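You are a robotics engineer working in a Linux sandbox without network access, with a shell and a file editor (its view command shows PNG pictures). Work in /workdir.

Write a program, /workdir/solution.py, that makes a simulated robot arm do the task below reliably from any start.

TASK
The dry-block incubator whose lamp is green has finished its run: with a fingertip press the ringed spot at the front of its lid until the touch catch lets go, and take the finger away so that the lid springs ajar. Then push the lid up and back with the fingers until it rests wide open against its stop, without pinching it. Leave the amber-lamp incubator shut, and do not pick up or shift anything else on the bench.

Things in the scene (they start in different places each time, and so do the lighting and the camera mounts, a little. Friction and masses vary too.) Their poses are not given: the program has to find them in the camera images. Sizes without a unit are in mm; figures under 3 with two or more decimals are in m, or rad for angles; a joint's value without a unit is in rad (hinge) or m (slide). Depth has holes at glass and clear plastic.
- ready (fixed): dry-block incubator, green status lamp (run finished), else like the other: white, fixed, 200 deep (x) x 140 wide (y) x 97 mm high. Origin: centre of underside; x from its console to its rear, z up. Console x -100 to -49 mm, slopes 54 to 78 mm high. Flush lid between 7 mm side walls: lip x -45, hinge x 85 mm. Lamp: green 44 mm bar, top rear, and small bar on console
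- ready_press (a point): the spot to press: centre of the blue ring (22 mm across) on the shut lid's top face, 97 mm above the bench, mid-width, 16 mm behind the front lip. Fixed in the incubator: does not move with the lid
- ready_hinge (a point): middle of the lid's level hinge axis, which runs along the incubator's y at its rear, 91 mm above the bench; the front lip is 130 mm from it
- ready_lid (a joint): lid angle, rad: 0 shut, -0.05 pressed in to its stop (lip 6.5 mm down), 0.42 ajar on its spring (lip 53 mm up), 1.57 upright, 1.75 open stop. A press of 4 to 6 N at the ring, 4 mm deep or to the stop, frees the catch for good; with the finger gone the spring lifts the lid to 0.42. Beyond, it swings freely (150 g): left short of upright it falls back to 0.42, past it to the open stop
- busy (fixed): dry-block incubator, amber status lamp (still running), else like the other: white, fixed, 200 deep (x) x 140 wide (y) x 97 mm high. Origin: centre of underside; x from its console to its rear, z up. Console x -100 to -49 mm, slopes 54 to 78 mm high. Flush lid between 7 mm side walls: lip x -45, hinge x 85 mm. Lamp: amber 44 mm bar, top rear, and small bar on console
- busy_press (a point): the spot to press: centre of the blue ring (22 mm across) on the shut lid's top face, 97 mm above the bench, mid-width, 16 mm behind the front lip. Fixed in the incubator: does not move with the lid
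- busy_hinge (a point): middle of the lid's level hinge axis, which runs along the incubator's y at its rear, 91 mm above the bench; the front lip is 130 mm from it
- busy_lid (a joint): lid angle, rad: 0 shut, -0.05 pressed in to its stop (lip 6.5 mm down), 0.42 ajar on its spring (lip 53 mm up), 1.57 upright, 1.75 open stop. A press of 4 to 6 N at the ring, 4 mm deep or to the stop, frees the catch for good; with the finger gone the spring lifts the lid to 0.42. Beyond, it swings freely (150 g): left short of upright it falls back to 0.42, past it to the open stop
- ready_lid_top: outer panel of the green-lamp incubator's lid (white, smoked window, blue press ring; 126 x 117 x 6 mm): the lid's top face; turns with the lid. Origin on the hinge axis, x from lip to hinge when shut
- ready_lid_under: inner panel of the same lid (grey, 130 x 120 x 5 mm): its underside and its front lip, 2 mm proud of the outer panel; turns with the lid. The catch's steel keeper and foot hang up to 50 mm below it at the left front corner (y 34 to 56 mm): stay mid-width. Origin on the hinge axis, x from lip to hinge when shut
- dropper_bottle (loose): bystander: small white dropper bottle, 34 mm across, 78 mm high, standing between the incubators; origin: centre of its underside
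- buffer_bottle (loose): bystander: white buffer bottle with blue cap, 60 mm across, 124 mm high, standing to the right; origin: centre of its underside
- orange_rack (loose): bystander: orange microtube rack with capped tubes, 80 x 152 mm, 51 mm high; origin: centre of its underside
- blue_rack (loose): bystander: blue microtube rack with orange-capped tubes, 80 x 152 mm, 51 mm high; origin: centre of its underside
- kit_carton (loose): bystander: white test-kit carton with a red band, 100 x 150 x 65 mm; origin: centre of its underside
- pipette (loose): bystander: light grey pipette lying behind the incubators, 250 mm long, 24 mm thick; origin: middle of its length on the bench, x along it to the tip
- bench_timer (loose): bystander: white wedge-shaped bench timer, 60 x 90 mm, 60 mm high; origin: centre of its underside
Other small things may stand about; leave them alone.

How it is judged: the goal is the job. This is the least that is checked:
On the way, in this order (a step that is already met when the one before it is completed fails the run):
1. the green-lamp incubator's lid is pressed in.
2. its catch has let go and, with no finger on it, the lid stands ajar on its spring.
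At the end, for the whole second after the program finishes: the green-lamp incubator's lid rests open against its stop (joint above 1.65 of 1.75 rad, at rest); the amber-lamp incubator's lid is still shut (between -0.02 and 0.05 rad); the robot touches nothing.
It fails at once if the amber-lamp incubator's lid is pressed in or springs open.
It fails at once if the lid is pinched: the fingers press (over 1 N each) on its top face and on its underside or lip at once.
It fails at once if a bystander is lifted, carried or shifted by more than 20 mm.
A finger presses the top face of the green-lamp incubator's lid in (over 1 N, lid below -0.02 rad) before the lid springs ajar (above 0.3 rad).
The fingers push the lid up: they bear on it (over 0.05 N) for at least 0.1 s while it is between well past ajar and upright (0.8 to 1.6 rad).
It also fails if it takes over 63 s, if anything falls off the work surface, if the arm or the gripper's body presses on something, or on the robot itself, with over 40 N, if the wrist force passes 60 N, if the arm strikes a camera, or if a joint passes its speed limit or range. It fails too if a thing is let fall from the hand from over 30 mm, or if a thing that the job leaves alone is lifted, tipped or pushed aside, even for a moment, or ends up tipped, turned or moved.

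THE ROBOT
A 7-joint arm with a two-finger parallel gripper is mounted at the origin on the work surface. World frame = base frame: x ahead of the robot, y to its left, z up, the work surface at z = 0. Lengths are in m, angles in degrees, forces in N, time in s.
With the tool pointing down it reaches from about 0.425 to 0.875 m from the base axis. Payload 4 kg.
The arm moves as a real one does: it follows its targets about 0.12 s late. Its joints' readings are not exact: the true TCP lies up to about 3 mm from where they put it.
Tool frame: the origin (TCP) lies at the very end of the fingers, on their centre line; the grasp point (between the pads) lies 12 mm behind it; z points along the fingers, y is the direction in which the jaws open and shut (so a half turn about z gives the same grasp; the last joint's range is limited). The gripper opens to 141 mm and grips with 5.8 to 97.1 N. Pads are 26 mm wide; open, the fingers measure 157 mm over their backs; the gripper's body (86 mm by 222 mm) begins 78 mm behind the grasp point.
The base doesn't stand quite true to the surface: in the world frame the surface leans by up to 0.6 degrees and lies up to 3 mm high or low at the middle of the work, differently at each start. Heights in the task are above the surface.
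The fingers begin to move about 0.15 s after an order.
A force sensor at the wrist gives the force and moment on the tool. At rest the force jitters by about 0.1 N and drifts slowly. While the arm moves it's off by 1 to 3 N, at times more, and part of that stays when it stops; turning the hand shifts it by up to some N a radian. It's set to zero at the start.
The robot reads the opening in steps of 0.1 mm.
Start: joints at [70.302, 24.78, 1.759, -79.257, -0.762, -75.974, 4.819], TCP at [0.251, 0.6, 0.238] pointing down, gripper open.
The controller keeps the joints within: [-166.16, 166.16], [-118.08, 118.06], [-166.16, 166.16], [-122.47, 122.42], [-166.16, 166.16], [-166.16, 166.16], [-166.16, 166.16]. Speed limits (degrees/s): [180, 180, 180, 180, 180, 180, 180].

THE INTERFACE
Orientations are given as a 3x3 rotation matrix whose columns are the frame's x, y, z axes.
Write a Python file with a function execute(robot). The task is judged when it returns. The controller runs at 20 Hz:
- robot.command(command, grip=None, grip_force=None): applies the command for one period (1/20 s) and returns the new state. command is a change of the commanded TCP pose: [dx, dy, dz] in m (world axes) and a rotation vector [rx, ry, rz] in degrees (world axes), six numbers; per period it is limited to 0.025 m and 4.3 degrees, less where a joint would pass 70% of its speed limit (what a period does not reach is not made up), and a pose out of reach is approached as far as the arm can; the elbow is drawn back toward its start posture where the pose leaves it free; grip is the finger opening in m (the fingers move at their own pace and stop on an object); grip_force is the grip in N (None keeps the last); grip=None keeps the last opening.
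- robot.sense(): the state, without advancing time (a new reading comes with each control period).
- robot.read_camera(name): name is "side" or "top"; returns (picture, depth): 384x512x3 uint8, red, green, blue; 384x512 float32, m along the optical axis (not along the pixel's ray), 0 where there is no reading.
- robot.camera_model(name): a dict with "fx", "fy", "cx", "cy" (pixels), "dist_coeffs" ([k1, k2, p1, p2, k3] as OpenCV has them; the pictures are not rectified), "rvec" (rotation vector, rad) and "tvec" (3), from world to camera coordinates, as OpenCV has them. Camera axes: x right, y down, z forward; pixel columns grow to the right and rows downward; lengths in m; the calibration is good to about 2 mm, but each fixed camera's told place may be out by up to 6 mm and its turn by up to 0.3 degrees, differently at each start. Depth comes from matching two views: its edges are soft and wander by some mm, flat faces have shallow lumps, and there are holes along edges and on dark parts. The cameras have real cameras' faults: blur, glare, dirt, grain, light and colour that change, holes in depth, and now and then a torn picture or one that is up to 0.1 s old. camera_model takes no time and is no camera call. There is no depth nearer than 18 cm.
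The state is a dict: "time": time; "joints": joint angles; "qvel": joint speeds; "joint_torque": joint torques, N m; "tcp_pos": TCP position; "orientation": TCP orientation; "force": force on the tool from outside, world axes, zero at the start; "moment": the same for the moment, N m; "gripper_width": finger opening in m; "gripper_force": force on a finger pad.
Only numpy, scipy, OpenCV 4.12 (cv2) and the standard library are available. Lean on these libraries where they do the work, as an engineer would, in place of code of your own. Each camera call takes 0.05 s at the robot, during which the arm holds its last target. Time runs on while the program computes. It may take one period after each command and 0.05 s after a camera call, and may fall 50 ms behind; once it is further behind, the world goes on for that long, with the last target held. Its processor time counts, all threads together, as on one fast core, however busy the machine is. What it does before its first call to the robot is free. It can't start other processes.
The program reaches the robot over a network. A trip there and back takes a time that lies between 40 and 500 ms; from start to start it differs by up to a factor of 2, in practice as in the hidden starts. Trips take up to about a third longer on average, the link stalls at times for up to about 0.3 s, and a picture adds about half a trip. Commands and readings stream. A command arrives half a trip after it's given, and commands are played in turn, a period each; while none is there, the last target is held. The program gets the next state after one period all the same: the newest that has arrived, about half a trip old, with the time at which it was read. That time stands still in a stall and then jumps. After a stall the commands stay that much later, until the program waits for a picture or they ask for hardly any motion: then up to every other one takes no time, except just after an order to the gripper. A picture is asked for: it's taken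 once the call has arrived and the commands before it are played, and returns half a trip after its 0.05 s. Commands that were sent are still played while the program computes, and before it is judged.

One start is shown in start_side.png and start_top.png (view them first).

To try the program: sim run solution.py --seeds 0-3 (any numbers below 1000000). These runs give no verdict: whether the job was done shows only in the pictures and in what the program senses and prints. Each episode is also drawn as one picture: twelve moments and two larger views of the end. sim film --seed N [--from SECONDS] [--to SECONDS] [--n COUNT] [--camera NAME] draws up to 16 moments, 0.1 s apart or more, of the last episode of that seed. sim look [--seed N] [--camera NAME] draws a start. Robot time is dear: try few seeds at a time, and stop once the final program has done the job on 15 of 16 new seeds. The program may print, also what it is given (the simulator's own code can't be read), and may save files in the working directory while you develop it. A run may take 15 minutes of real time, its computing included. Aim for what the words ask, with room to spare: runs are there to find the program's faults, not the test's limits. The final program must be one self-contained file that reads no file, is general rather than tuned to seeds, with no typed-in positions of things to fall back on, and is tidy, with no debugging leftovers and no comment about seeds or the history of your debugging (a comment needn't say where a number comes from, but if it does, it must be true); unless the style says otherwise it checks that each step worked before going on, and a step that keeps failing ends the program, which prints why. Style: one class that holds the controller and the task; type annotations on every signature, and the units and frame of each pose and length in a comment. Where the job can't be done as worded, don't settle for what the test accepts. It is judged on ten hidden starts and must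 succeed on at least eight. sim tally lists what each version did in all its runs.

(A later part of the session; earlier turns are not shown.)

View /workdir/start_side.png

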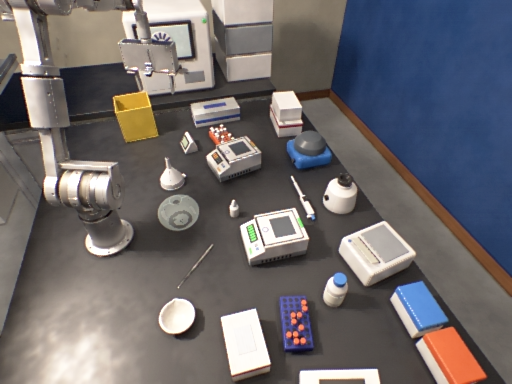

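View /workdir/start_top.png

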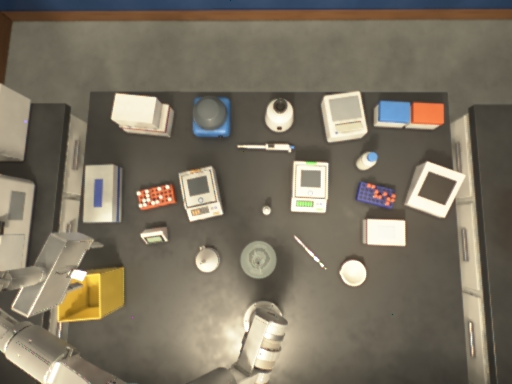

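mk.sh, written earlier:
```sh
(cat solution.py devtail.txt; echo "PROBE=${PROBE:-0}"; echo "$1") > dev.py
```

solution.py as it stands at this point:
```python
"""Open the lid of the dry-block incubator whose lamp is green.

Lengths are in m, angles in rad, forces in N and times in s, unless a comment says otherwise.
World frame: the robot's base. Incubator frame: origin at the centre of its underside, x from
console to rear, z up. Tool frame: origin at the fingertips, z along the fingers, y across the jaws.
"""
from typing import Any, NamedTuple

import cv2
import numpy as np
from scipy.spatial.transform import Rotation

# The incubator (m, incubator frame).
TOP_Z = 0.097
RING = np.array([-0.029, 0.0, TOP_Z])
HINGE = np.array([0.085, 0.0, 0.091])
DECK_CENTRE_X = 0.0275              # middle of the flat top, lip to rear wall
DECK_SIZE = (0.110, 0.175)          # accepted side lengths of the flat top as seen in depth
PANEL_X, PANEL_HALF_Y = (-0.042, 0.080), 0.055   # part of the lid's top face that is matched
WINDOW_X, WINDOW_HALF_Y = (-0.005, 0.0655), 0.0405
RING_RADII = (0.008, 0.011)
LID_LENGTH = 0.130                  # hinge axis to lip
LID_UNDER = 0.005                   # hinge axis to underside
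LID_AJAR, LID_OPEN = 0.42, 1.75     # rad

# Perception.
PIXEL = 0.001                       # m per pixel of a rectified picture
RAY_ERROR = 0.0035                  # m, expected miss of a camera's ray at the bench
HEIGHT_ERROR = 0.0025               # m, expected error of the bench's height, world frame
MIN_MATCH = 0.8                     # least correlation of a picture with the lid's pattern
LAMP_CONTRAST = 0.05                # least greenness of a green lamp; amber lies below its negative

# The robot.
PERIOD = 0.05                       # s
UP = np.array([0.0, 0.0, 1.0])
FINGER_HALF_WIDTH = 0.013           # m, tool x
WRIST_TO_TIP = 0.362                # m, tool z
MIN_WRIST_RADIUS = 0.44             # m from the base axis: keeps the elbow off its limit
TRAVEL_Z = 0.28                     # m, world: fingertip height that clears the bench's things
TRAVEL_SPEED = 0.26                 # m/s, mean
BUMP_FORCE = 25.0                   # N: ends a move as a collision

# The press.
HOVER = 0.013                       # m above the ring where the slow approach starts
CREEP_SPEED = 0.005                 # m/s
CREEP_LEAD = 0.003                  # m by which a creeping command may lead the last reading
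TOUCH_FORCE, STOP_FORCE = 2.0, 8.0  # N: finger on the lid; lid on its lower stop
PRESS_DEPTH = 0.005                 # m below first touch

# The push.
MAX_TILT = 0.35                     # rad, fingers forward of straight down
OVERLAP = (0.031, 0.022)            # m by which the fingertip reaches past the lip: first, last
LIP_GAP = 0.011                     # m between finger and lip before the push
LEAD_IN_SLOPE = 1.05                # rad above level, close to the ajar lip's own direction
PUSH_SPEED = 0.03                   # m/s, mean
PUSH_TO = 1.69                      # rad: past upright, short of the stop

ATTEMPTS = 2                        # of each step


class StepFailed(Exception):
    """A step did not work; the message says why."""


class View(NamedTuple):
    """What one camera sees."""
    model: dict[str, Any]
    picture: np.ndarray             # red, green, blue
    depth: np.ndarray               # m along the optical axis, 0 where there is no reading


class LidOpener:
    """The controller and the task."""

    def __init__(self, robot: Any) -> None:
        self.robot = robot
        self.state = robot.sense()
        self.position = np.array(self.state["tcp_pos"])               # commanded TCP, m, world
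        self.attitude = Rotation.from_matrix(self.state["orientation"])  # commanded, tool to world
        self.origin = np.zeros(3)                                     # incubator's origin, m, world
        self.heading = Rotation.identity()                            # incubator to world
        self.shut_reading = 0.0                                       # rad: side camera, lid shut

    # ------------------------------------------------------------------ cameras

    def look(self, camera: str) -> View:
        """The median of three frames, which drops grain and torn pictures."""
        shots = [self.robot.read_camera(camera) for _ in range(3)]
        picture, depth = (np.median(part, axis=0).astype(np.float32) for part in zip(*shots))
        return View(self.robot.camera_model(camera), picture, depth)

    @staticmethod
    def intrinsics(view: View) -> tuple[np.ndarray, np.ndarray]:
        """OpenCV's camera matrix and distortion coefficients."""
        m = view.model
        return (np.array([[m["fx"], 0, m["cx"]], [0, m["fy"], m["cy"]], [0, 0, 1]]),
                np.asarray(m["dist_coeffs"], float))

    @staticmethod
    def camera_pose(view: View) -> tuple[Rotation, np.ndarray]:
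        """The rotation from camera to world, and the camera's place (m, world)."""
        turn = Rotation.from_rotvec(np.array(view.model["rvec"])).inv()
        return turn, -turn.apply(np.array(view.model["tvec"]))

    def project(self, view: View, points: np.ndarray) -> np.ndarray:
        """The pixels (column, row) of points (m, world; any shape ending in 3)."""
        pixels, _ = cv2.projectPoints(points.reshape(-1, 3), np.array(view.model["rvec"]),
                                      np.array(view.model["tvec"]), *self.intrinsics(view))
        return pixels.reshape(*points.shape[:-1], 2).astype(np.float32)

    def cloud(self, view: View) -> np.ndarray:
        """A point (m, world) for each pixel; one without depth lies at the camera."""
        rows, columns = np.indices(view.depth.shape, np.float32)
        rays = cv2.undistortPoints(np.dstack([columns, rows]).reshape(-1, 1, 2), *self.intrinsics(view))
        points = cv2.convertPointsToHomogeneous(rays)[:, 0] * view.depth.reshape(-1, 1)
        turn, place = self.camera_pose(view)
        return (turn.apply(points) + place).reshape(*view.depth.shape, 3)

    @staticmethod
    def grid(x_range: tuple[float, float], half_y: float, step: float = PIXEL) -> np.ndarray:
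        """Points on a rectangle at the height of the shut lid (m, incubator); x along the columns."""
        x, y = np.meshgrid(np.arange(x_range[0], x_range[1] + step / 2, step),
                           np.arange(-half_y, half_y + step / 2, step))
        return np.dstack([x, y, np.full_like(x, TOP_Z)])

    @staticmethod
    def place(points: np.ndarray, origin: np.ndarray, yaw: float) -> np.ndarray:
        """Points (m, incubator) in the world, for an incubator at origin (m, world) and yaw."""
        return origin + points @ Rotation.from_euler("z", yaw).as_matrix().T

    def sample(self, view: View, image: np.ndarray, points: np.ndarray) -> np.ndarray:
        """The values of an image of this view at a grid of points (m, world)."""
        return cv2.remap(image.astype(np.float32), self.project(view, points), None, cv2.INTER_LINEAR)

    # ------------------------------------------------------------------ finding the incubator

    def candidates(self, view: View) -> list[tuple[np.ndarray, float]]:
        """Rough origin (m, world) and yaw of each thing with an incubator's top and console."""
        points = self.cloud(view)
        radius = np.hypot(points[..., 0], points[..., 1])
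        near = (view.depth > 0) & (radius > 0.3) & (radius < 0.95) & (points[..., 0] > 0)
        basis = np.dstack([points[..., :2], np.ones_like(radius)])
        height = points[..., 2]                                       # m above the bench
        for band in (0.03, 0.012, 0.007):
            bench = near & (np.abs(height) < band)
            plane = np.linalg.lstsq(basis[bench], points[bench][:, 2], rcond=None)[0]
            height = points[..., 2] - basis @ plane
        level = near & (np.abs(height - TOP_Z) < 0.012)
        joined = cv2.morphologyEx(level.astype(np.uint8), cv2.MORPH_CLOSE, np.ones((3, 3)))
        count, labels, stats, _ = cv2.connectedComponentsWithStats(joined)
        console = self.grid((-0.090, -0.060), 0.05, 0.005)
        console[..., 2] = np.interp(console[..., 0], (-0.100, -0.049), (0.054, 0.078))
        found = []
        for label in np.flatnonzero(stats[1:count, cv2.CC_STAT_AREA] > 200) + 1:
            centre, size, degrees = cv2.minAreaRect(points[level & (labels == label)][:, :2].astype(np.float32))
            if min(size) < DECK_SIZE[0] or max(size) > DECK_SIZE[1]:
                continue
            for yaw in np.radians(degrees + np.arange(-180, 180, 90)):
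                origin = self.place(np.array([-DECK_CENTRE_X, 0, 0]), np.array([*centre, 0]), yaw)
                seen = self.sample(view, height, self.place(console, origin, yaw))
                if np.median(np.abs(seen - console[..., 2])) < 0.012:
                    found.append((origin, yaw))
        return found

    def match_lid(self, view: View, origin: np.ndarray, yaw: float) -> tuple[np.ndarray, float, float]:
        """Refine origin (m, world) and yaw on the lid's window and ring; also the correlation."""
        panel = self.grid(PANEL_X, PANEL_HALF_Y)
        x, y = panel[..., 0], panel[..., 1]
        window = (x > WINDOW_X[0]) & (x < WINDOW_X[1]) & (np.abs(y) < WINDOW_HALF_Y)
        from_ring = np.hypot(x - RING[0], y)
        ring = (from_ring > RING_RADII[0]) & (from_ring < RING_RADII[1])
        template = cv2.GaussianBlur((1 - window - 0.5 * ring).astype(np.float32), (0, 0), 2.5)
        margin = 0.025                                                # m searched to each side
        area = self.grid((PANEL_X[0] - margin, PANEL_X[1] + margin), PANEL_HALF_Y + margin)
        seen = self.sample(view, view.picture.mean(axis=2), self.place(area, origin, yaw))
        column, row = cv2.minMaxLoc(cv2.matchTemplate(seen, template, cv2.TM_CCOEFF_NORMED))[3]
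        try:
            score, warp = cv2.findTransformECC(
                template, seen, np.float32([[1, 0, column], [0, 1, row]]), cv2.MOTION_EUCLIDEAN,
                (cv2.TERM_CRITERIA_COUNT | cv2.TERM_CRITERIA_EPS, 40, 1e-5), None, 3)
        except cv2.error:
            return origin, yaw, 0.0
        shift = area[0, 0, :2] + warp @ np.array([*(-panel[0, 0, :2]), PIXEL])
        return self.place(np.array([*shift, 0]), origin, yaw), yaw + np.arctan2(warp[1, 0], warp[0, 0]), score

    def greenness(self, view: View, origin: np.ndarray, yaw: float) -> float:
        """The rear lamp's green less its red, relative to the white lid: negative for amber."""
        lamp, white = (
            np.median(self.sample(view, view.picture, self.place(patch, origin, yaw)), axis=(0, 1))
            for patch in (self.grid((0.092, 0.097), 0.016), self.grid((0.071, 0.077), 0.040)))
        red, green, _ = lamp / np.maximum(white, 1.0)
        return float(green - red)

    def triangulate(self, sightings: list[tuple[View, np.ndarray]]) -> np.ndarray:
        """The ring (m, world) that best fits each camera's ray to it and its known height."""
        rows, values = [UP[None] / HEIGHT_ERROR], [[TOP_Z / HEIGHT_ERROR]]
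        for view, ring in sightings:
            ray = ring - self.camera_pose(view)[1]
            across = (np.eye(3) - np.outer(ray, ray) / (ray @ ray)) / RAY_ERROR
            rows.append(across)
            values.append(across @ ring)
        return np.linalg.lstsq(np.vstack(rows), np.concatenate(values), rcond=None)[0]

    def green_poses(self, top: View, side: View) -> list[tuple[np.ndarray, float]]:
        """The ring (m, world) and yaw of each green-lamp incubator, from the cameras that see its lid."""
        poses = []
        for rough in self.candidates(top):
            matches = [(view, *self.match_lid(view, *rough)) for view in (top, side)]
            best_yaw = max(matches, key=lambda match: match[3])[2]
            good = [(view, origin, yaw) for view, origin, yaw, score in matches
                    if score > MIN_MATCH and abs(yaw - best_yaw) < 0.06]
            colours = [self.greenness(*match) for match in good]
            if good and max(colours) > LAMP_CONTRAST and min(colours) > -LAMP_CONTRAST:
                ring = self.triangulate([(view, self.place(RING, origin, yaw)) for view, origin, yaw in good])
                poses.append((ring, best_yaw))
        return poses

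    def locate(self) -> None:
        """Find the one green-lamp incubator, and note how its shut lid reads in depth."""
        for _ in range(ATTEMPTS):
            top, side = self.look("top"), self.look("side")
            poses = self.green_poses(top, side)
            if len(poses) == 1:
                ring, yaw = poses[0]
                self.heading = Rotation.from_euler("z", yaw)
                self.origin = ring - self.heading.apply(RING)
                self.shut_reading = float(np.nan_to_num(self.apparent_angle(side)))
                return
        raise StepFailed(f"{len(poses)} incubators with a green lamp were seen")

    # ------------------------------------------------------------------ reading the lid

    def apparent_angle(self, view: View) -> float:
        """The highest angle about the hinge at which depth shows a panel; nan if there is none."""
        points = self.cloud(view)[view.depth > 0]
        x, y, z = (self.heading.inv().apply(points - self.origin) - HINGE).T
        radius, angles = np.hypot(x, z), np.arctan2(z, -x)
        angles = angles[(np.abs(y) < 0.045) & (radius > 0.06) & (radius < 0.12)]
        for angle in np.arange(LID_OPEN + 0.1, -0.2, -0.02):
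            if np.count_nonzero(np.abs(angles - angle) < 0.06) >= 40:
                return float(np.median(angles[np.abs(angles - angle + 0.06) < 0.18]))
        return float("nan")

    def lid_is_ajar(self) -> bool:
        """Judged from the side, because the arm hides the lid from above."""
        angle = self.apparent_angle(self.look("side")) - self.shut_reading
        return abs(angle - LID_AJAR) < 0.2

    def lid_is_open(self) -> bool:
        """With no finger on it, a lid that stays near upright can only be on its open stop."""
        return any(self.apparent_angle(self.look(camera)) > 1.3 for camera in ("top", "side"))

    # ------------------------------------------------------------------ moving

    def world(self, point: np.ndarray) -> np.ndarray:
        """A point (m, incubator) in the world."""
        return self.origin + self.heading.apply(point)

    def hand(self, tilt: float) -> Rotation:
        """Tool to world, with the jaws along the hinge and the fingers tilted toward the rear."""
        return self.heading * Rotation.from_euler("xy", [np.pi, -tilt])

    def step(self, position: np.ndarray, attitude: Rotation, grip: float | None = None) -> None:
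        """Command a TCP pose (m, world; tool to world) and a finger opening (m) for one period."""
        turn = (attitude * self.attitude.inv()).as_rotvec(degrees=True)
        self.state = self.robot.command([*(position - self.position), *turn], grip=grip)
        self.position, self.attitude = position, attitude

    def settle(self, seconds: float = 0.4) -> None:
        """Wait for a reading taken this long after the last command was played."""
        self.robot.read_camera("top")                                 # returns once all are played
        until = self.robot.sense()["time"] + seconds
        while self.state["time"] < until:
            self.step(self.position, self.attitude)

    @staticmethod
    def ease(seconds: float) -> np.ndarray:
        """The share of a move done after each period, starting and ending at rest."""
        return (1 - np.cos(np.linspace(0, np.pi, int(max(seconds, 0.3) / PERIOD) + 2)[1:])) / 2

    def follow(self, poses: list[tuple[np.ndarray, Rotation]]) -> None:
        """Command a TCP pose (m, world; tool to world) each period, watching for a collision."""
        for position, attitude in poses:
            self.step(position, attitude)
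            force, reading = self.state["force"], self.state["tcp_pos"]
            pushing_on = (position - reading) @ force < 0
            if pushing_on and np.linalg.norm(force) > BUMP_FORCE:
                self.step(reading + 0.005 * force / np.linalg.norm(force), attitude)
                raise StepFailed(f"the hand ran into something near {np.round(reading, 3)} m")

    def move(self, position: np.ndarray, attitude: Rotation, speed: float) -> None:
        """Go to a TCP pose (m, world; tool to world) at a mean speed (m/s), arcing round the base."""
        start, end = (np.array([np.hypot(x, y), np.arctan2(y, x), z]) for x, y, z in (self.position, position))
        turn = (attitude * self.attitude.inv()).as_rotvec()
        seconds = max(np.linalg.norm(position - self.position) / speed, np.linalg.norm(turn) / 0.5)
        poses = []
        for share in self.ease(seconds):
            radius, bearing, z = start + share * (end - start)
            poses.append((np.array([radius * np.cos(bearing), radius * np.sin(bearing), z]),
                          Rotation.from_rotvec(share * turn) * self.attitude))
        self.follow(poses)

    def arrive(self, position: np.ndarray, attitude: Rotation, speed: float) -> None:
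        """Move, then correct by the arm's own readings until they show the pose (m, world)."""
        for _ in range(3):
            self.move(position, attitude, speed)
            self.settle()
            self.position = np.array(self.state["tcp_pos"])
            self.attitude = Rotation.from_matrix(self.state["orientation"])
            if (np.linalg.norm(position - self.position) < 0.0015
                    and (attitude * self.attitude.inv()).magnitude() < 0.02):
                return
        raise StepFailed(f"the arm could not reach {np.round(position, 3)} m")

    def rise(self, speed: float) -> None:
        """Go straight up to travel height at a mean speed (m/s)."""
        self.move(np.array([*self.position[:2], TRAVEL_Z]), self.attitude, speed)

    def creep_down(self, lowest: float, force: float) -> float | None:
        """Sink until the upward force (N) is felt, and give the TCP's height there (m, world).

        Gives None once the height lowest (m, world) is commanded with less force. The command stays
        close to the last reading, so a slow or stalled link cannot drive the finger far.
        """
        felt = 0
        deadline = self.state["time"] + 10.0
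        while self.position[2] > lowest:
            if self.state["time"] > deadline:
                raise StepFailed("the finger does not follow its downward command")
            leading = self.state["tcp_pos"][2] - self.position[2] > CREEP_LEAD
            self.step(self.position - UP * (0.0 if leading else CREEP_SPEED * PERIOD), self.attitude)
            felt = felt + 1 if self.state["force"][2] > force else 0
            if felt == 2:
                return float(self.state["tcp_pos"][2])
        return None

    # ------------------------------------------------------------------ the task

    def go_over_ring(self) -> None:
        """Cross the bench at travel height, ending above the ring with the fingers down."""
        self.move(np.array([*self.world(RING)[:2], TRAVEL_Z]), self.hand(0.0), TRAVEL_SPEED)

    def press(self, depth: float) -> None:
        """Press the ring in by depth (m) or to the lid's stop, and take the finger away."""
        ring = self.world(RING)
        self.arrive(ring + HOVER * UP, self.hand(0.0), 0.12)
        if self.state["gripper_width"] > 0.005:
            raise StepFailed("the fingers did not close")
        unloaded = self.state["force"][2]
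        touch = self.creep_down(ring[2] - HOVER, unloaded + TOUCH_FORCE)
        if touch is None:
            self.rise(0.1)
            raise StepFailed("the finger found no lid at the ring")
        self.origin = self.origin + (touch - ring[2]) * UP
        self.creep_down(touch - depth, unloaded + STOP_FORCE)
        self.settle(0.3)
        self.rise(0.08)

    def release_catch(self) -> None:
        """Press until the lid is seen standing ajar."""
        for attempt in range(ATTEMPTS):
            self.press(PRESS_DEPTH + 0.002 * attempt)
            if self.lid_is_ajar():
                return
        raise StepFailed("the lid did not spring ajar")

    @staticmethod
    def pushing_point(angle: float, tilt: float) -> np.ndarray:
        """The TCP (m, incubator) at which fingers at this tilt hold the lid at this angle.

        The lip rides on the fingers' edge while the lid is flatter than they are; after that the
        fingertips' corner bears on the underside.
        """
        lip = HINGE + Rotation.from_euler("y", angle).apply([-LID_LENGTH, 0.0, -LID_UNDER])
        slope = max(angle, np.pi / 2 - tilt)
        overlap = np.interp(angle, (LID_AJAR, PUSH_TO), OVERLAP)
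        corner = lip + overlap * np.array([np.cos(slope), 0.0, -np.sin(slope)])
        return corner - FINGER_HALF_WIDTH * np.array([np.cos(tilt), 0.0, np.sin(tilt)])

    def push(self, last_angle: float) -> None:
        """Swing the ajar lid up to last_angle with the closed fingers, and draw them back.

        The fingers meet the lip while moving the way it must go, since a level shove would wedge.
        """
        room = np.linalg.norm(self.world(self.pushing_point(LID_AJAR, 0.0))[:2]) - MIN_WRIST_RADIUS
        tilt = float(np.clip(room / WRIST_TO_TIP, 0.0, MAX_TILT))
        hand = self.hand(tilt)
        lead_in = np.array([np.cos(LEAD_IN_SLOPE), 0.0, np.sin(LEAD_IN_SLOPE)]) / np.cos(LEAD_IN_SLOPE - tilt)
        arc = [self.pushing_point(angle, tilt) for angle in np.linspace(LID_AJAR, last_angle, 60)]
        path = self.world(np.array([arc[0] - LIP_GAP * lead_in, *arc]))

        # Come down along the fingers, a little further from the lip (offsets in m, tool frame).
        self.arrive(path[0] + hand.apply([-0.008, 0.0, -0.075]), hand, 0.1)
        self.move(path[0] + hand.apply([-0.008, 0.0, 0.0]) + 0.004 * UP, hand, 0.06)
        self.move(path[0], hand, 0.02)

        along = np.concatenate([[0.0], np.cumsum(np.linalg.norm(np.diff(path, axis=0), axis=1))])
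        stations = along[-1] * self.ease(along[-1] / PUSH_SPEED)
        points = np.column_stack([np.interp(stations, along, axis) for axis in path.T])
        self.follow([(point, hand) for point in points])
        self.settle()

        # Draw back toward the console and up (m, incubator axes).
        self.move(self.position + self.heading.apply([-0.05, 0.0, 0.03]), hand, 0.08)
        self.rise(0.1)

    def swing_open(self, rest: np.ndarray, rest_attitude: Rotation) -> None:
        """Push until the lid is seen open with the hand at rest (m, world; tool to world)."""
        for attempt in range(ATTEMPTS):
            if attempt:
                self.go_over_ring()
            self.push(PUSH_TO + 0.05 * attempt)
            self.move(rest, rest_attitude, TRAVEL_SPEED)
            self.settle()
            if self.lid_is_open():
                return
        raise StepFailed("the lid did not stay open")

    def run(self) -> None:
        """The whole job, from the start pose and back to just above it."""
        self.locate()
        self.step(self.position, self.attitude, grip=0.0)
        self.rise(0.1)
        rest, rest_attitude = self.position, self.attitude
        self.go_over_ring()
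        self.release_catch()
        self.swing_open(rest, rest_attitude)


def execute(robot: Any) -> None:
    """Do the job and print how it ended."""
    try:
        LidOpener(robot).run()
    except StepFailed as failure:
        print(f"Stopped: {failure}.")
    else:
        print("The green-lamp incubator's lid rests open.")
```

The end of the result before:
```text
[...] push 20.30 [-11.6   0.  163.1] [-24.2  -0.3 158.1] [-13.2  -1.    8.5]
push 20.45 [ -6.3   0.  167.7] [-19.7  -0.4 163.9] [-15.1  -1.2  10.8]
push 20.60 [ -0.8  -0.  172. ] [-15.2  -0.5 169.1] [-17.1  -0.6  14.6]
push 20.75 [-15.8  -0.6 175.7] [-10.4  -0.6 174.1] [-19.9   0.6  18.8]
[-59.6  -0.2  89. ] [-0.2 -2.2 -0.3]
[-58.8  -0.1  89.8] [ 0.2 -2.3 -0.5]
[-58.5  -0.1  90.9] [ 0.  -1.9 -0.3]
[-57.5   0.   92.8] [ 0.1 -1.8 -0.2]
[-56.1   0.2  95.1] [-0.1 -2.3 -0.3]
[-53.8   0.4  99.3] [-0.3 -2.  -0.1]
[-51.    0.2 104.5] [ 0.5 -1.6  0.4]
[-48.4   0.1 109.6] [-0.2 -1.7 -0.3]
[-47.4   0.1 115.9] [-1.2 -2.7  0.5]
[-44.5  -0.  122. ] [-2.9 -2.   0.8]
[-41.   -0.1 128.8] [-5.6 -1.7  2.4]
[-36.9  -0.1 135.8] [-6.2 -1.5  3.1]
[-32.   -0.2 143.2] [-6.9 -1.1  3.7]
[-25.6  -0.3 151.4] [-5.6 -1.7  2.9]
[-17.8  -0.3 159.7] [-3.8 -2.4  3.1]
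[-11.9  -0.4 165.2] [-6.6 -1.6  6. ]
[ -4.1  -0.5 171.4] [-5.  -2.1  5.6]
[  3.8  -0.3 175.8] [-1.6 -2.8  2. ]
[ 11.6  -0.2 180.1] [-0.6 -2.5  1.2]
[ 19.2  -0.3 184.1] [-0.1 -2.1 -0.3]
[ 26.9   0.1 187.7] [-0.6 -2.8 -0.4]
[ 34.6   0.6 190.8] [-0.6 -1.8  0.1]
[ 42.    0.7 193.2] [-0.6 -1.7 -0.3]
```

```bash
cd /workdir; cat > w.py <<'E'
import numpy as np
from scipy.optimize import brentq
def lip(t): return np.array([-130*np.cos(t)-5*np.sin(t),130*np.sin(t)-5*np.cos(t)])
def path(al,sh,ov,sl,gap=11):
    A=[]
    for t in np.linspace(.42,1.69,200):
        s=max(t,np.pi/2-al);A.append(lip(t)+np.interp(t,(.42,1.69),ov)*np.array([np.cos(s),-np.sin(s)])+[np.interp(t,(1.1,1.69),(sh,0)),0])
    d=np.array([np.cos(sl),np.sin(sl)])/np.cos(sl-al)
    return np.array([A[0]-k*d for k in np.linspace(gap+sh,0,60)]+A)
for sh,ov,sl in((0,(31,22),1.05),(6,(23,22),1.05),(8,(20,20),1.05),(6,(22,20),1.1)):
  for al in(0,.12,.3):
    P=path(al,sh,ov,sl);n=np.array([np.cos(al),np.sin(al)]);b=np.array([-np.sin(al),np.cos(al)]);out=[]
    for e in(-10,-6,-3,0,3,6,10):
        w=0;lo=None;mo=99
        for c in P-[e,0]:
            if (c-lip(.42))@n<0: continue
            t=brentq(lambda t:(c-lip(t))@n,.3,2.2);o=(lip(t)-c)@b;mo=min(mo,o)
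            if t+al>1.0: break
            lo=o if lo is None else min(lo,o);w=max(w,(o-lo)*np.sin(t+al))
        out.append('%.1f/%d'%(w,mo))
    print(sh,ov,sl,al,'low z %.0f'%(91+P[0,1]-26*np.sin(al)),out)
E
python3 w.py
```

```text
0 (31, 22) 1.05 0 low z 89 ['1.3/35', '1.2/31', '0.8/29', '0.0/26', '0.9/23', '4.2/17', '8.3/10']
0 (31, 22) 1.05 0.12 low z 90 ['1.3/37', '1.0/33', '0.6/30', '0.0/27', '0.3/25', '2.4/19', '5.1/13']
0 (31, 22) 1.05 0.3 low z 89 ['1.2/39', '0.9/35', '0.5/32', '0.0/29', '0.0/25', '0.8/22', '2.1/16']
6 (23, 22) 1.05 0 low z 87 ['1.3/35', '1.3/32', '1.3/29', '1.1/27', '0.7/24', '0.0/22', '4.9/13']
6 (23, 22) 1.05 0.12 low z 89 ['1.3/37', '1.3/33', '1.3/30', '1.0/27', '0.6/25', '0.0/22', '3.1/15']
6 (23, 22) 1.05 0.3 low z 90 ['1.3/39', '1.2/35', '1.1/32', '0.8/28', '0.5/25', '0.0/22', '1.4/17']
8 (20, 20) 1.05 0 low z 86 ['1.2/35', '1.3/31', '1.3/28', '1.2/26', '1.0/23', '0.5/21', '2.7/15']
8 (20, 20) 1.05 0.12 low z 89 ['1.3/37', '1.3/32', '1.2/29', '1.2/26', '0.9/24', '0.4/21', '1.8/16']
8 (20, 20) 1.05 0.3 low z 90 ['1.3/39', '1.3/34', '1.2/31', '1.0/28', '0.7/24', '0.3/21', '0.8/17']
6 (22, 20) 1.1 0 low z 84 ['0.5/34', '0.5/30', '0.5/28', '0.5/25', '0.4/23', '0.0/21', '4.5/12']
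6 (22, 20) 1.1 0.12 low z 87 ['0.5/36', '0.5/32', '0.5/29', '0.5/26', '0.4/23', '0.0/21', '2.8/14']
6 (22, 20) 1.1 0.3 low z 89 ['0.5/38', '0.5/34', '0.5/30', '0.5/27', '0.3/24', '0.0/21', '1.2/16']
```

```bash
cd /workdir; python3 - <<'E'
s=open('solution.py').read()
def rep(x,y):
    global s
    assert x in s,x
    s=s.replace(x,y)
rep('''OVERLAP = (0.031, 0.022)            # m by which the fingertip reaches past the lip: first, last
''','''OVERLAP = 0.020                     # m by which the fingertip reaches past the lip
REAR_BIAS = 0.007                   # m, incubator x: allowance for a lid further off than it looks
''')
rep('LEAD_IN_SLOPE = 1.05','LEAD_IN_SLOPE = 1.08')
rep('''        overlap = np.interp(angle, (LID_AJAR, PUSH_TO), OVERLAP)
        corner = lip + overlap * np.array([np.cos(slope), 0.0, -np.sin(slope)])
''','''        corner = lip + OVERLAP * np.array([np.cos(slope), 0.0, -np.sin(slope)])
        corner[0] += np.interp(angle, (1.1, PUSH_TO), (REAR_BIAS, 0.0))
''')
rep('''        fingertips' corner bears on the underside.
''','''        fingertips' corner bears on the underside. The pads hardly slip, so a path flatter than the
        lip's own would wedge a low lid: the bias to the rear makes the path err on the steep side.
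''')
rep('arc[0] - LIP_GAP * lead_in','arc[0] - (LIP_GAP + REAR_BIAS) * lead_in')
open('solution.py','w').write(s)
E
bash mk.sh "
MAX_TILT=0.0
_l=LidOpener.locate
def _loc(s):
    _l(s); s.origin=s.origin+s.heading.apply([.008 if s.origin[1]>0 else -.008,0,0])
LidOpener.locate=_loc"; sim run dev.py --seeds 6-7
```

```text
seed 6: ran (30.42 s, 0.07 s of it while the program computed)
  peaks (forces smoothed over 0.04 s; joint_speed as a share of its limit): {'wrist_N': 6.9, 'joint_speed': 0.13}
  printed:
    rings [array([518.3, 193.5]), array([524.7, 202.4])] [521.  195.3  98.2] t=0.8
    apparent_angle 0.1393
    press t=13.2 Fmax 7.6 q4 -101.9 org [557.8 191.5   3.1] yaw -6 tilt 0
    apparent_angle 0.4992
    push t=25.6 Fmax 6.1 q4 -107.0 org [557.8 191.5   3.1] yaw -6 tilt 0
    apparent_angle 1.6181
    OK
seed 7: ran (31.33 s, 0.14 s of it while the program computed)
  peaks (forces smoothed over 0.04 s; joint_speed as a share of its limit): {'wrist_N': 16.58, 'joint_speed': 0.2}
  printed:
    rings [array([ 497.3, -158.1]), array([ 495.1, -153.9])] [ 496.  -156.5   97.6] t=1.1
    apparent_angle 0.0839
    press t=13.1 Fmax 4.8 q4 -108.4 org [ 516.5 -161.1    0.1] yaw -13 tilt 0
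    apparent_angle 0.5199
    push t=25.8 Fmax 16.7 q4 -114.2 org [ 516.5 -161.1    0.1] yaw -13 tilt 0
    apparent_angle 1.6184
    OK
seed 6 drawn, picture: /workdir/pics/film_28_6.png
seed 7 drawn, picture: /workdir/pics/film_28_7.png
2 run
```

```bash
cd /workdir; sed -n 1,80p solution.py; sed -n '/reading the lid/,$p' solution.py; awk 'length>112' solution.py; sim run solution.py --seeds 100-107
```

```text
"""Open the lid of the dry-block incubator whose lamp is green.

Lengths are in m, angles in rad, forces in N and times in s, unless a comment says otherwise.
World frame: the robot's base. Incubator frame: origin at the centre of its underside, x from
console to rear, z up. Tool frame: origin at the fingertips, z along the fingers, y across the jaws.
"""
from typing import Any, NamedTuple

import cv2
import numpy as np
from scipy.spatial.transform import Rotation

# The incubator (m, incubator frame).
TOP_Z = 0.097
RING = np.array([-0.029, 0.0, TOP_Z])
HINGE = np.array([0.085, 0.0, 0.091])
DECK_CENTRE_X = 0.0275              # middle of the flat top, lip to rear wall
DECK_SIZE = (0.110, 0.175)          # accepted side lengths of the flat top as seen in depth
PANEL_X, PANEL_HALF_Y = (-0.042, 0.080), 0.055   # part of the lid's top face that is matched
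WINDOW_X, WINDOW_HALF_Y = (-0.005, 0.0655), 0.0405
RING_RADII = (0.008, 0.011)
LID_LENGTH = 0.130                  # hinge axis to lip
LID_UNDER = 0.005                   # hinge axis to underside
LID_AJAR, LID_OPEN = 0.42, 1.75     # rad

# Perception.
PIXEL = 0.001                       # m per pixel of a rectified picture
RAY_ERROR = 0.0035                  # m, expected miss of a camera's ray at the bench
HEIGHT_ERROR = 0.0025               # m, expected error of the bench's height, world frame
MIN_MATCH = 0.8                     # least correlation of a picture with the lid's pattern
LAMP_CONTRAST = 0.05                # least greenness of a green lamp; amber lies below its negative

# The robot.
PERIOD = 0.05                       # s
UP = np.array([0.0, 0.0, 1.0])
FINGER_HALF_WIDTH = 0.013           # m, tool x
WRIST_TO_TIP = 0.362                # m, tool z
MIN_WRIST_RADIUS = 0.44             # m from the base axis: keeps the elbow off its limit
TRAVEL_Z = 0.28                     # m, world: fingertip height that clears the bench's things
TRAVEL_SPEED = 0.26                 # m/s, mean
BUMP_FORCE = 25.0                   # N: ends a move as a collision

# The press.
HOVER = 0.013                       # m above the ring where the slow approach starts
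CREEP_SPEED = 0.005                 # m/s
CREEP_LEAD = 0.003                  # m by which a creeping command may lead the last reading
TOUCH_FORCE, STOP_FORCE = 2.0, 8.0  # N: finger on the lid; lid on its lower stop
PRESS_DEPTH = 0.005                 # m below first touch

# The push.
MAX_TILT = 0.35                     # rad, fingers forward of straight down
OVERLAP = 0.020                     # m by which the fingertip reaches past the lip
REAR_BIAS = 0.007                   # m, incubator x: allowance for a lid further off than it looks
LIP_GAP = 0.011                     # m between finger and lip before the push
LEAD_IN_SLOPE = 1.08                # rad above level, close to the ajar lip's own direction
PUSH_SPEED = 0.03                   # m/s, mean
PUSH_TO = 1.69                      # rad: past upright, short of the stop

ATTEMPTS = 2                        # of each step


class StepFailed(Exception):
    """A step did not work; the message says why."""


class View(NamedTuple):
    """What one camera sees."""
    model: dict[str, Any]
    picture: np.ndarray             # red, green, blue
    depth: np.ndarray               # m along the optical axis, 0 where there is no reading


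class LidOpener:
    """The controller and the task."""

    def __init__(self, robot: Any) -> None:
        self.robot = robot
        self.state = robot.sense()
        self.position = np.array(self.state["tcp_pos"])               # commanded TCP, m, world
        self.attitude = Rotation.from_matrix(self.state["orientation"])  # commanded, tool to world
    # ------------------------------------------------------------------ reading the lid

    def apparent_angle(self, view: View) -> float:
        """The highest angle about the hinge at which depth shows a panel; nan if there is none."""
        points = self.cloud(view)[view.depth > 0]
        x, y, z = (self.heading.inv().apply(points - self.origin) - HINGE).T
        radius, angles = np.hypot(x, z), np.arctan2(z, -x)
        angles = angles[(np.abs(y) < 0.045) & (radius > 0.06) & (radius < 0.12)]
        for angle in np.arange(LID_OPEN + 0.1, -0.2, -0.02):
            if np.count_nonzero(np.abs(angles - angle) < 0.06) >= 40:
                return float(np.median(angles[np.abs(angles - angle + 0.06) < 0.18]))
        return float("nan")

    def lid_is_ajar(self) -> bool:
        """Judged from the side, because the arm hides the lid from above."""
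        angle = self.apparent_angle(self.look("side")) - self.shut_reading
        return abs(angle - LID_AJAR) < 0.2

    def lid_is_open(self) -> bool:
        """With no finger on it, a lid that stays near upright can only be on its open stop."""
        return any(self.apparent_angle(self.look(camera)) > 1.3 for camera in ("top", "side"))

    # ------------------------------------------------------------------ moving

    def world(self, point: np.ndarray) -> np.ndarray:
        """A point (m, incubator) in the world."""
        return self.origin + self.heading.apply(point)

    def hand(self, tilt: float) -> Rotation:
        """Tool to world, with the jaws along the hinge and the fingers tilted toward the rear."""
        return self.heading * Rotation.from_euler("xy", [np.pi, -tilt])

    def step(self, position: np.ndarray, attitude: Rotation, grip: float | None = None) -> None:
        """Command a TCP pose (m, world; tool to world) and a finger opening (m) for one period."""
        turn = (attitude * self.attitude.inv()).as_rotvec(degrees=True)
        self.state = self.robot.command([*(position - self.position), *turn], grip=grip)
        self.position, self.attitude = position, attitude

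    def settle(self, seconds: float = 0.4) -> None:
        """Wait for a reading taken this long after the last command was played."""
        self.robot.read_camera("top")                                 # returns once all are played
        until = self.robot.sense()["time"] + seconds
        while self.state["time"] < until:
            self.step(self.position, self.attitude)

    @staticmethod
    def ease(seconds: float) -> np.ndarray:
        """The share of a move done after each period, starting and ending at rest."""
        return (1 - np.cos(np.linspace(0, np.pi, int(max(seconds, 0.3) / PERIOD) + 2)[1:])) / 2

    def follow(self, poses: list[tuple[np.ndarray, Rotation]]) -> None:
        """Command a TCP pose (m, world; tool to world) each period, watching for a collision."""
        for position, attitude in poses:
            self.step(position, attitude)
            force, reading = self.state["force"], self.state["tcp_pos"]
            pushing_on = (position - reading) @ force < 0
            if pushing_on and np.linalg.norm(force) > BUMP_FORCE:
                self.step(reading + 0.005 * force / np.linalg.norm(force), attitude)
                raise StepFailed(f"the hand ran into something near {np.round(reading, 3)} m")

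    def move(self, position: np.ndarray, attitude: Rotation, speed: float) -> None:
        """Go to a TCP pose (m, world; tool to world) at a mean speed (m/s), arcing round the base."""
        start, end = (np.array([np.hypot(x, y), np.arctan2(y, x), z]) for x, y, z in (self.position, position))
        turn = (attitude * self.attitude.inv()).as_rotvec()
        seconds = max(np.linalg.norm(position - self.position) / speed, np.linalg.norm(turn) / 0.5)
        poses = []
        for share in self.ease(seconds):
            radius, bearing, z = start + share * (end - start)
            poses.append((np.array([radius * np.cos(bearing), radius * np.sin(bearing), z]),
                          Rotation.from_rotvec(share * turn) * self.attitude))
        self.follow(poses)

    def arrive(self, position: np.ndarray, attitude: Rotation, speed: float) -> None:
        """Move, then correct by the arm's own readings until they show the pose (m, world)."""
        for _ in range(3):
            self.move(position, attitude, speed)
            self.settle()
            self.position = np.array(self.state["tcp_pos"])
            self.attitude = Rotation.from_matrix(self.state["orientation"])
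            if (np.linalg.norm(position - self.position) < 0.0015
                    and (attitude * self.attitude.inv()).magnitude() < 0.02):
                return
        raise StepFailed(f"the arm could not reach {np.round(position, 3)} m")

    def rise(self, speed: float) -> None:
        """Go straight up to travel height at a mean speed (m/s)."""
        self.move(np.array([*self.position[:2], TRAVEL_Z]), self.attitude, speed)

    def creep_down(self, lowest: float, force: float) -> float | None:
        """Sink until the upward force (N) is felt, and give the TCP's height there (m, world).

        Gives None once the height lowest (m, world) is commanded with less force. The command stays
        close to the last reading, so a slow or stalled link cannot drive the finger far.
        """
        felt = 0
        deadline = self.state["time"] + 10.0
        while self.position[2] > lowest:
            if self.state["time"] > deadline:
                raise StepFailed("the finger does not follow its downward command")
            leading = self.state["tcp_pos"][2] - self.position[2] > CREEP_LEAD
            self.step(self.position - UP * (0.0 if leading else CREEP_SPEED * PERIOD), self.attitude)
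            felt = felt + 1 if self.state["force"][2] > force else 0
            if felt == 2:
                return float(self.state["tcp_pos"][2])
        return None

    # ------------------------------------------------------------------ the task

    def go_over_ring(self) -> None:
        """Cross the bench at travel height, ending above the ring with the fingers down."""
        self.move(np.array([*self.world(RING)[:2], TRAVEL_Z]), self.hand(0.0), TRAVEL_SPEED)

    def press(self, depth: float) -> None:
        """Press the ring in by depth (m) or to the lid's stop, and take the finger away."""
        ring = self.world(RING)
        self.arrive(ring + HOVER * UP, self.hand(0.0), 0.12)
        if self.state["gripper_width"] > 0.005:
            raise StepFailed("the fingers did not close")
        unloaded = self.state["force"][2]
        touch = self.creep_down(ring[2] - HOVER, unloaded + TOUCH_FORCE)
        if touch is None:
            self.rise(0.1)
            raise StepFailed("the finger found no lid at the ring")
        self.origin = self.origin + (touch - ring[2]) * UP
        self.creep_down(touch - depth, unloaded + STOP_FORCE)
        self.settle(0.3)
        self.rise(0.08)

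    def release_catch(self) -> None:
        """Press until the lid is seen standing ajar."""
        for attempt in range(ATTEMPTS):
            self.press(PRESS_DEPTH + 0.002 * attempt)
            if self.lid_is_ajar():
                return
        raise StepFailed("the lid did not spring ajar")

    @staticmethod
    def pushing_point(angle: float, tilt: float) -> np.ndarray:
        """The TCP (m, incubator) at which fingers at this tilt hold the lid at this angle.

        The lip rides on the fingers' edge while the lid is flatter than they are; after that the
        fingertips' corner bears on the underside. The pads hardly slip, so a path flatter than the
        lip's own would wedge a low lid: the bias to the rear makes the path err on the steep side.
        """
        lip = HINGE + Rotation.from_euler("y", angle).apply([-LID_LENGTH, 0.0, -LID_UNDER])
        slope = max(angle, np.pi / 2 - tilt)
        corner = lip + OVERLAP * np.array([np.cos(slope), 0.0, -np.sin(slope)])
        corner[0] += np.interp(angle, (1.1, PUSH_TO), (REAR_BIAS, 0.0))
        return corner - FINGER_HALF_WIDTH * np.array([np.cos(tilt), 0.0, np.sin(tilt)])

    def push(self, last_angle: float) -> None:
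        """Swing the ajar lid up to last_angle with the closed fingers, and draw them back.

        The fingers meet the lip while moving the way it must go, since a level shove would wedge.
        """
        room = np.linalg.norm(self.world(self.pushing_point(LID_AJAR, 0.0))[:2]) - MIN_WRIST_RADIUS
        tilt = float(np.clip(room / WRIST_TO_TIP, 0.0, MAX_TILT))
        hand = self.hand(tilt)
        lead_in = np.array([np.cos(LEAD_IN_SLOPE), 0.0, np.sin(LEAD_IN_SLOPE)]) / np.cos(LEAD_IN_SLOPE - tilt)
        arc = [self.pushing_point(angle, tilt) for angle in np.linspace(LID_AJAR, last_angle, 60)]
        path = self.world(np.array([arc[0] - (LIP_GAP + REAR_BIAS) * lead_in, *arc]))

        # Come down along the fingers, a little further from the lip (offsets in m, tool frame).
        self.arrive(path[0] + hand.apply([-0.008, 0.0, -0.075]), hand, 0.1)
        self.move(path[0] + hand.apply([-0.008, 0.0, 0.0]) + 0.004 * UP, hand, 0.06)
        self.move(path[0], hand, 0.02)

        along = np.concatenate([[0.0], np.cumsum(np.linalg.norm(np.diff(path, axis=0), axis=1))])
        stations = along[-1] * self.ease(along[-1] / PUSH_SPEED)
        points = np.column_stack([np.interp(stations, along, axis) for axis in path.T])
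        self.follow([(point, hand) for point in points])
        self.settle()

        # Draw back toward the console and up (m, incubator axes).
        self.move(self.position + self.heading.apply([-0.05, 0.0, 0.03]), hand, 0.08)
        self.rise(0.1)

    def swing_open(self, rest: np.ndarray, rest_attitude: Rotation) -> None:
        """Push until the lid is seen open with the hand at rest (m, world; tool to world)."""
        for attempt in range(ATTEMPTS):
            if attempt:
                self.go_over_ring()
            self.push(PUSH_TO + 0.05 * attempt)
            self.move(rest, rest_attitude, TRAVEL_SPEED)
            self.settle()
            if self.lid_is_open():
                return
        raise StepFailed("the lid did not stay open")

    def run(self) -> None:
        """The whole job, from the start pose and back to just above it."""
        self.locate()
        self.step(self.position, self.attitude, grip=0.0)
        self.rise(0.1)
        rest, rest_attitude = self.position, self.attitude
        self.go_over_ring()
        self.release_catch()
        self.swing_open(rest, rest_attitude)


def execute(robot: Any) -> None:
    """Do the job and print how it ended."""
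    try:
        LidOpener(robot).run()
    except StepFailed as failure:
        print(f"Stopped: {failure}.")
    else:
        print("The green-lamp incubator's lid rests open.")
seed 100: ran (31.97 s, 0.11 s of it while the program computed)
  peaks (forces smoothed over 0.04 s; joint_speed as a share of its limit): {'wrist_N': 5.01, 'joint_speed': 0.21}
  printed:
    The green-lamp incubator's lid rests open.
seed 101: ran (32.12 s, 0.14 s of it while the program computed)
  peaks (forces smoothed over 0.04 s; joint_speed as a share of its limit): {'wrist_N': 6.74, 'joint_speed': 0.19}
  printed:
    The green-lamp incubator's lid rests open.
seed 102: ran (29.79 s, 0.09 s of it while the program computed)
  peaks (forces smoothed over 0.04 s; joint_speed as a share of its limit): {'wrist_N': 4.9, 'joint_speed': 0.19}
  printed:
    The green-lamp incubator's lid rests open.
seed 103: ran (34.56 s, 0.15 s of it while the program computed)
  peaks (forces smoothed over 0.04 s; joint_speed as a share of its limit): {'wrist_N': 5.25, 'joint_speed': 0.2}
  printed:
    The green-lamp incubator's lid rests open.
seed 104: ran (31.14 s, 0.12 s of it while the program computed)
  peaks (forces smoothed over 0.04 s; joint_speed as a share of its limit): {'wrist_N': 4.61, 'joint_speed': 0.21}
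  printed:
    The green-lamp incubator's lid rests open.
seed 105: ran (29.01 s, 0.12 s of it while the program computed)
  peaks (forces smoothed over 0.04 s; joint_speed as a share of its limit): {'wrist_N': 6.83, 'joint_speed': 0.26}
  printed:
    The green-lamp incubator's lid rests open.
seed 106: ran (33.18 s, 0.08 s of it while the program computed)
  peaks (forces smoothed over 0.04 s; joint_speed as a share of its limit): {'wrist_N': 7.78, 'joint_speed': 0.25}
  printed:
    The green-lamp incubator's lid rests open.
seed 107: ran (29.42 s, 0.12 s of it while the program computed)
  peaks (forces smoothed over 0.04 s; joint_speed as a share of its limit): {'wrist_N': 5.25, 'joint_speed': 0.25}
  printed:
    The green-lamp incubator's lid rests open.
seed 100 drawn, picture: /workdir/pics/film_36_100.png
seed 101 drawn, picture: /workdir/pics/film_36_101.png
seed 102 drawn, picture: /workdir/pics/film_36_102.png
seed 103 drawn, picture: /workdir/pics/film_36_103.png
seed 104 drawn, picture: /workdir/pics/film_36_104.png
seed 105 drawn, picture: /workdir/pics/film_36_105.png
seed 106 drawn, picture: /workdir/pics/film_36_106.png
seed 107 drawn, picture: /workdir/pics/film_36_107.png
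8 run
```

```bash
cd /workdir; sim run solution.py --seeds 108-115 | grep -v -e drawn -e printed; python3 - <<'E'
import cv2,glob,numpy as np
T=[];S=[]
for s in range(100,116):
    im=cv2.imread(glob.glob(f'pics/film_*_{s}.png')[0])
    t=im[675+110:675+350,90:540].copy();u=im[675+100:675+400,600+150:600+480]
    u=cv2.resize(u,(264,240));t=np.hstack([t,u]);cv2.putText(t,str(s),(5,20),0,.7,(0,255,255),2);T.append(t)
for k in (0,1): cv2.imwrite(f'v{k}.png',np.vstack([np.hstack(T[k*8+i*2:k*8+i*2+2]) for i in range(4)]))
E
sim tally
```

View /workdir/v0.png

View /workdir/v1.png

```text
seed 108: ran (30.01 s, 0.09 s of it while the program computed)
  peaks (forces smoothed over 0.04 s; joint_speed as a share of its limit): {'wrist_N': 8.22, 'joint_speed': 0.25}
    The green-lamp incubator's lid rests open.
seed 109: ran (32.04 s, 0.12 s of it while the program computed)
  peaks (forces smoothed over 0.04 s; joint_speed as a share of its limit): {'wrist_N': 5.69, 'joint_speed': 0.26}
    The green-lamp incubator's lid rests open.
seed 110: ran (31.97 s, 0.1 s of it while the program computed)
  peaks (forces smoothed over 0.04 s; joint_speed as a share of its limit): {'wrist_N': 7.27, 'joint_speed': 0.19}
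    The green-lamp incubator's lid rests open.
seed 111: ran (28.75 s, 0.11 s of it while the program computed)
  peaks (forces smoothed over 0.04 s; joint_speed as a share of its limit): {'wrist_N': 5.34, 'joint_speed': 0.18}
    The green-lamp incubator's lid rests open.
seed 112: ran (33.21 s, 0.08 s of it while the program computed)
  peaks (forces smoothed over 0.04 s; joint_speed as a share of its limit): {'wrist_N': 4.67, 'joint_speed': 0.18}
    The green-lamp incubator's lid rests open.
seed 113: ran (28.72 s, 0.1 s of it while the program computed)
  peaks (forces smoothed over 0.04 s; joint_speed as a share of its limit): {'wrist_N': 5.37, 'joint_speed': 0.17}
    The green-lamp incubator's lid rests open.
seed 114: ran (32.26 s, 0.1 s of it while the program computed)
  peaks (forces smoothed over 0.04 s; joint_speed as a share of its limit): {'wrist_N': 4.64, 'joint_speed': 0.21}
    The green-lamp incubator's lid rests open.
seed 115: ran (31.7 s, 0.15 s of it while the program computed)
  peaks (forces smoothed over 0.04 s; joint_speed as a share of its limit): {'wrist_N': 7.21, 'joint_speed': 0.21}
    The green-lamp incubator's lid rests open.
8 run
version 1, cap.py: 16 runs, on seeds 0-3,20-31; peak wrist force 1 N, highest fall 0 mm, largest shift of a thing to be left alone 0 mm
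version 2, x.py: 1 runs, on seeds 3; peak wrist force 20 N, highest fall 0 mm, largest shift of a thing to be left alone 0 mm
version 3, dev.py: 2 runs, on seeds 0-1; peak wrist force 6 N, highest fall 0 mm, largest shift of a thing to be left alone 0 mm
version 4, dev.py: 4 runs, on seeds 4-7; peak wrist force 9 N, highest fall 0 mm, largest shift of a thing to be left alone 0 mm
version 5, dev_err.py: 2 runs, on seeds 6-7; peak wrist force 29 N, highest fall 0 mm, largest shift of a thing to be left alone 0 mm
version 6, dev_retry.py: 1 runs, on seeds 8; peak wrist force 17 N, highest fall 0 mm, largest shift of a thing to be left alone 0 mm
version 7, dev.py: 2 runs, on seeds 6-7; peak wrist force 17 N, highest fall 0 mm, largest shift of a thing to be left alone 0 mm
version 8, solution.py as it stands: 16 runs, on seeds 100-115; peak wrist force 8 N, highest fall 0 mm, largest shift of a thing to be left alone 0 mm
```

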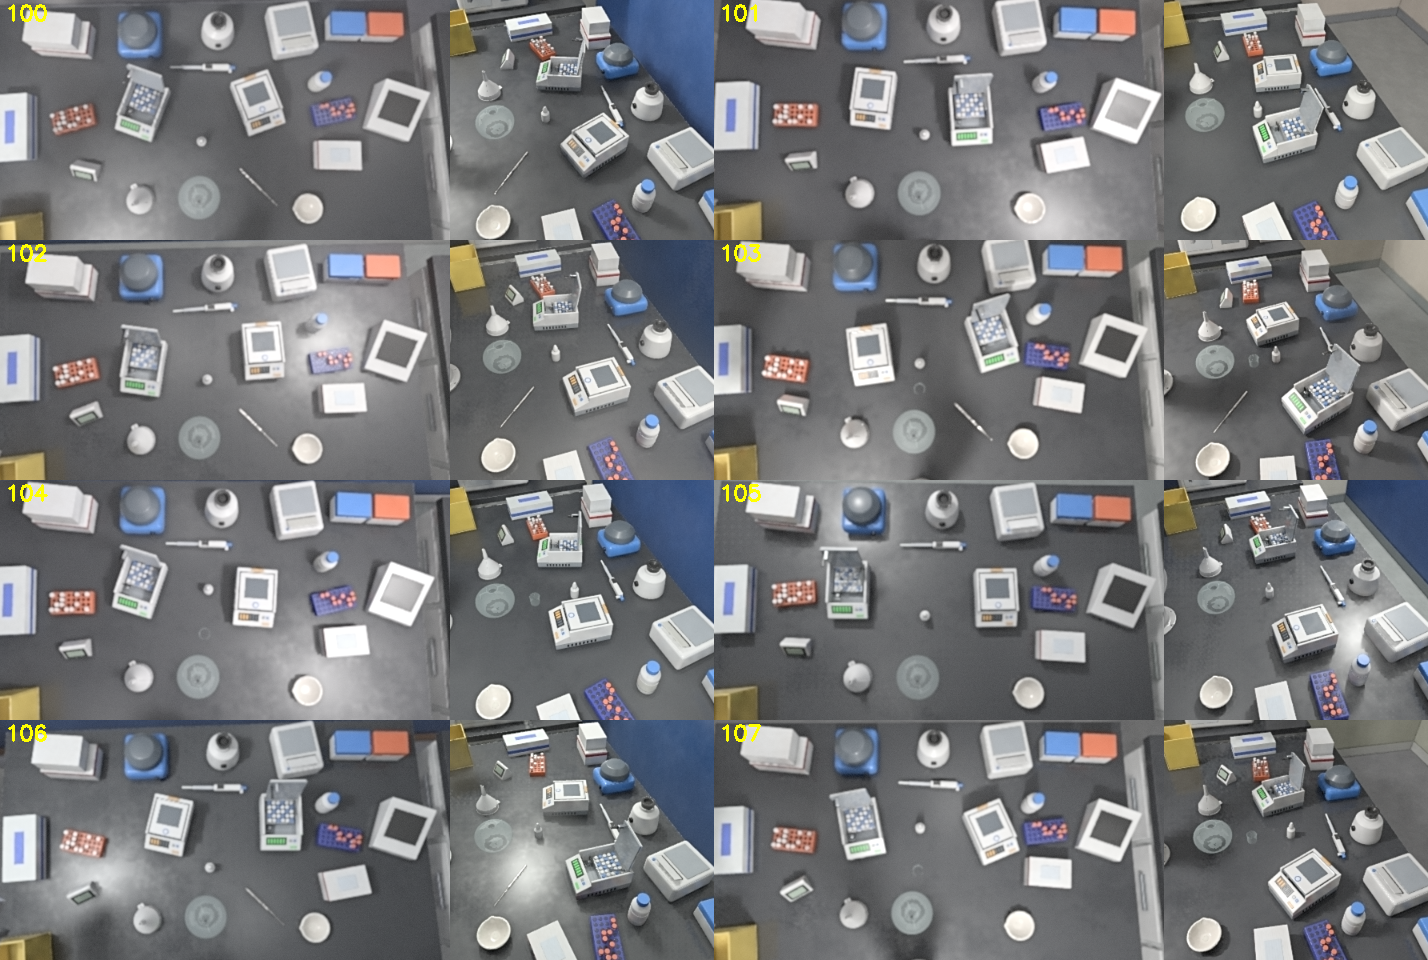

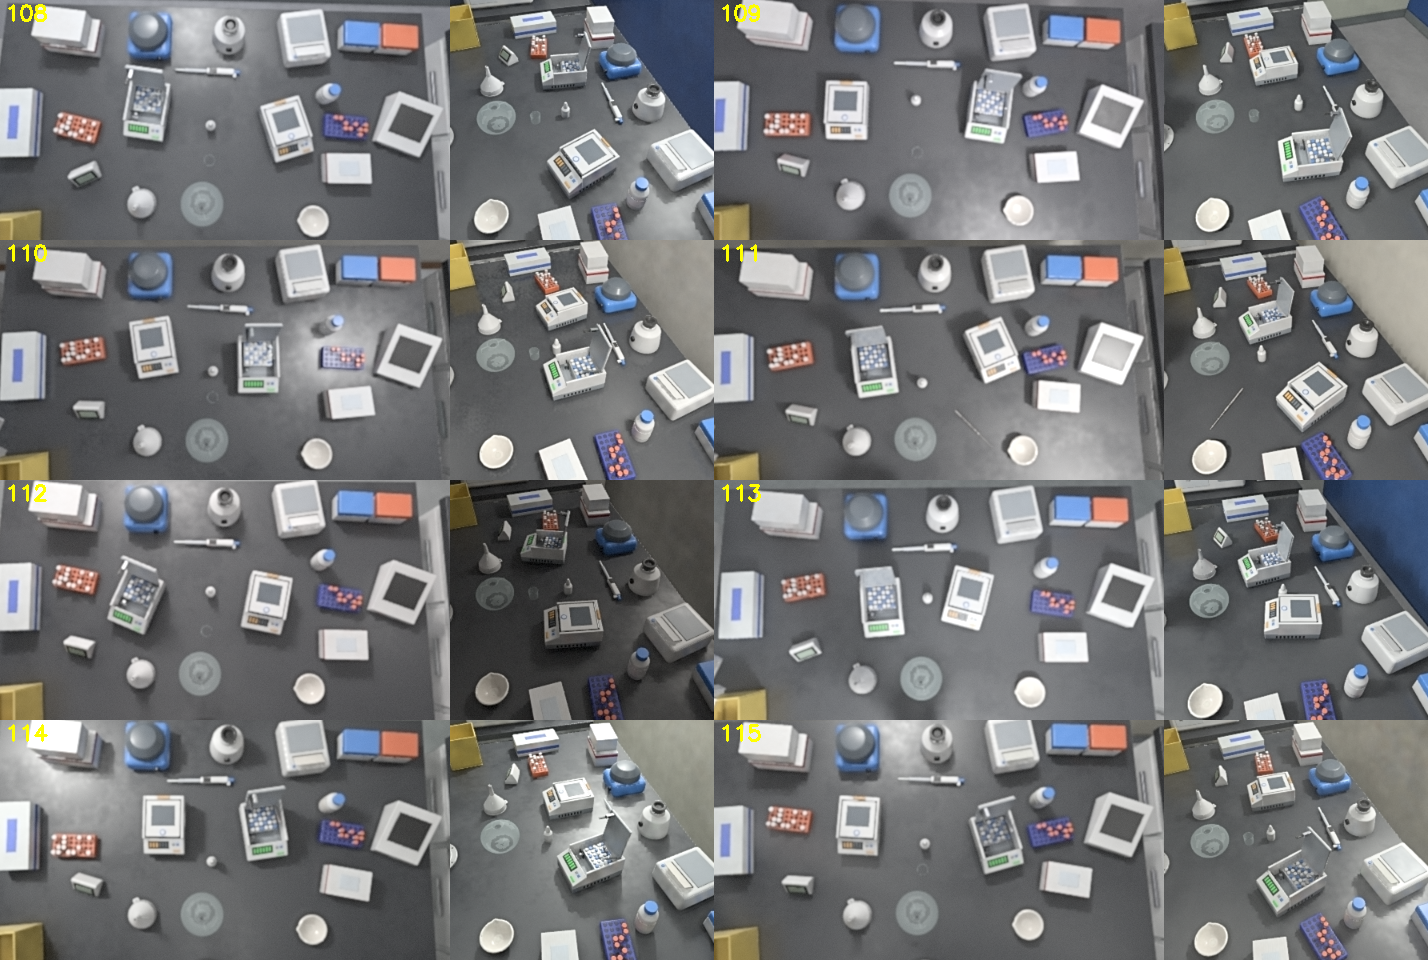

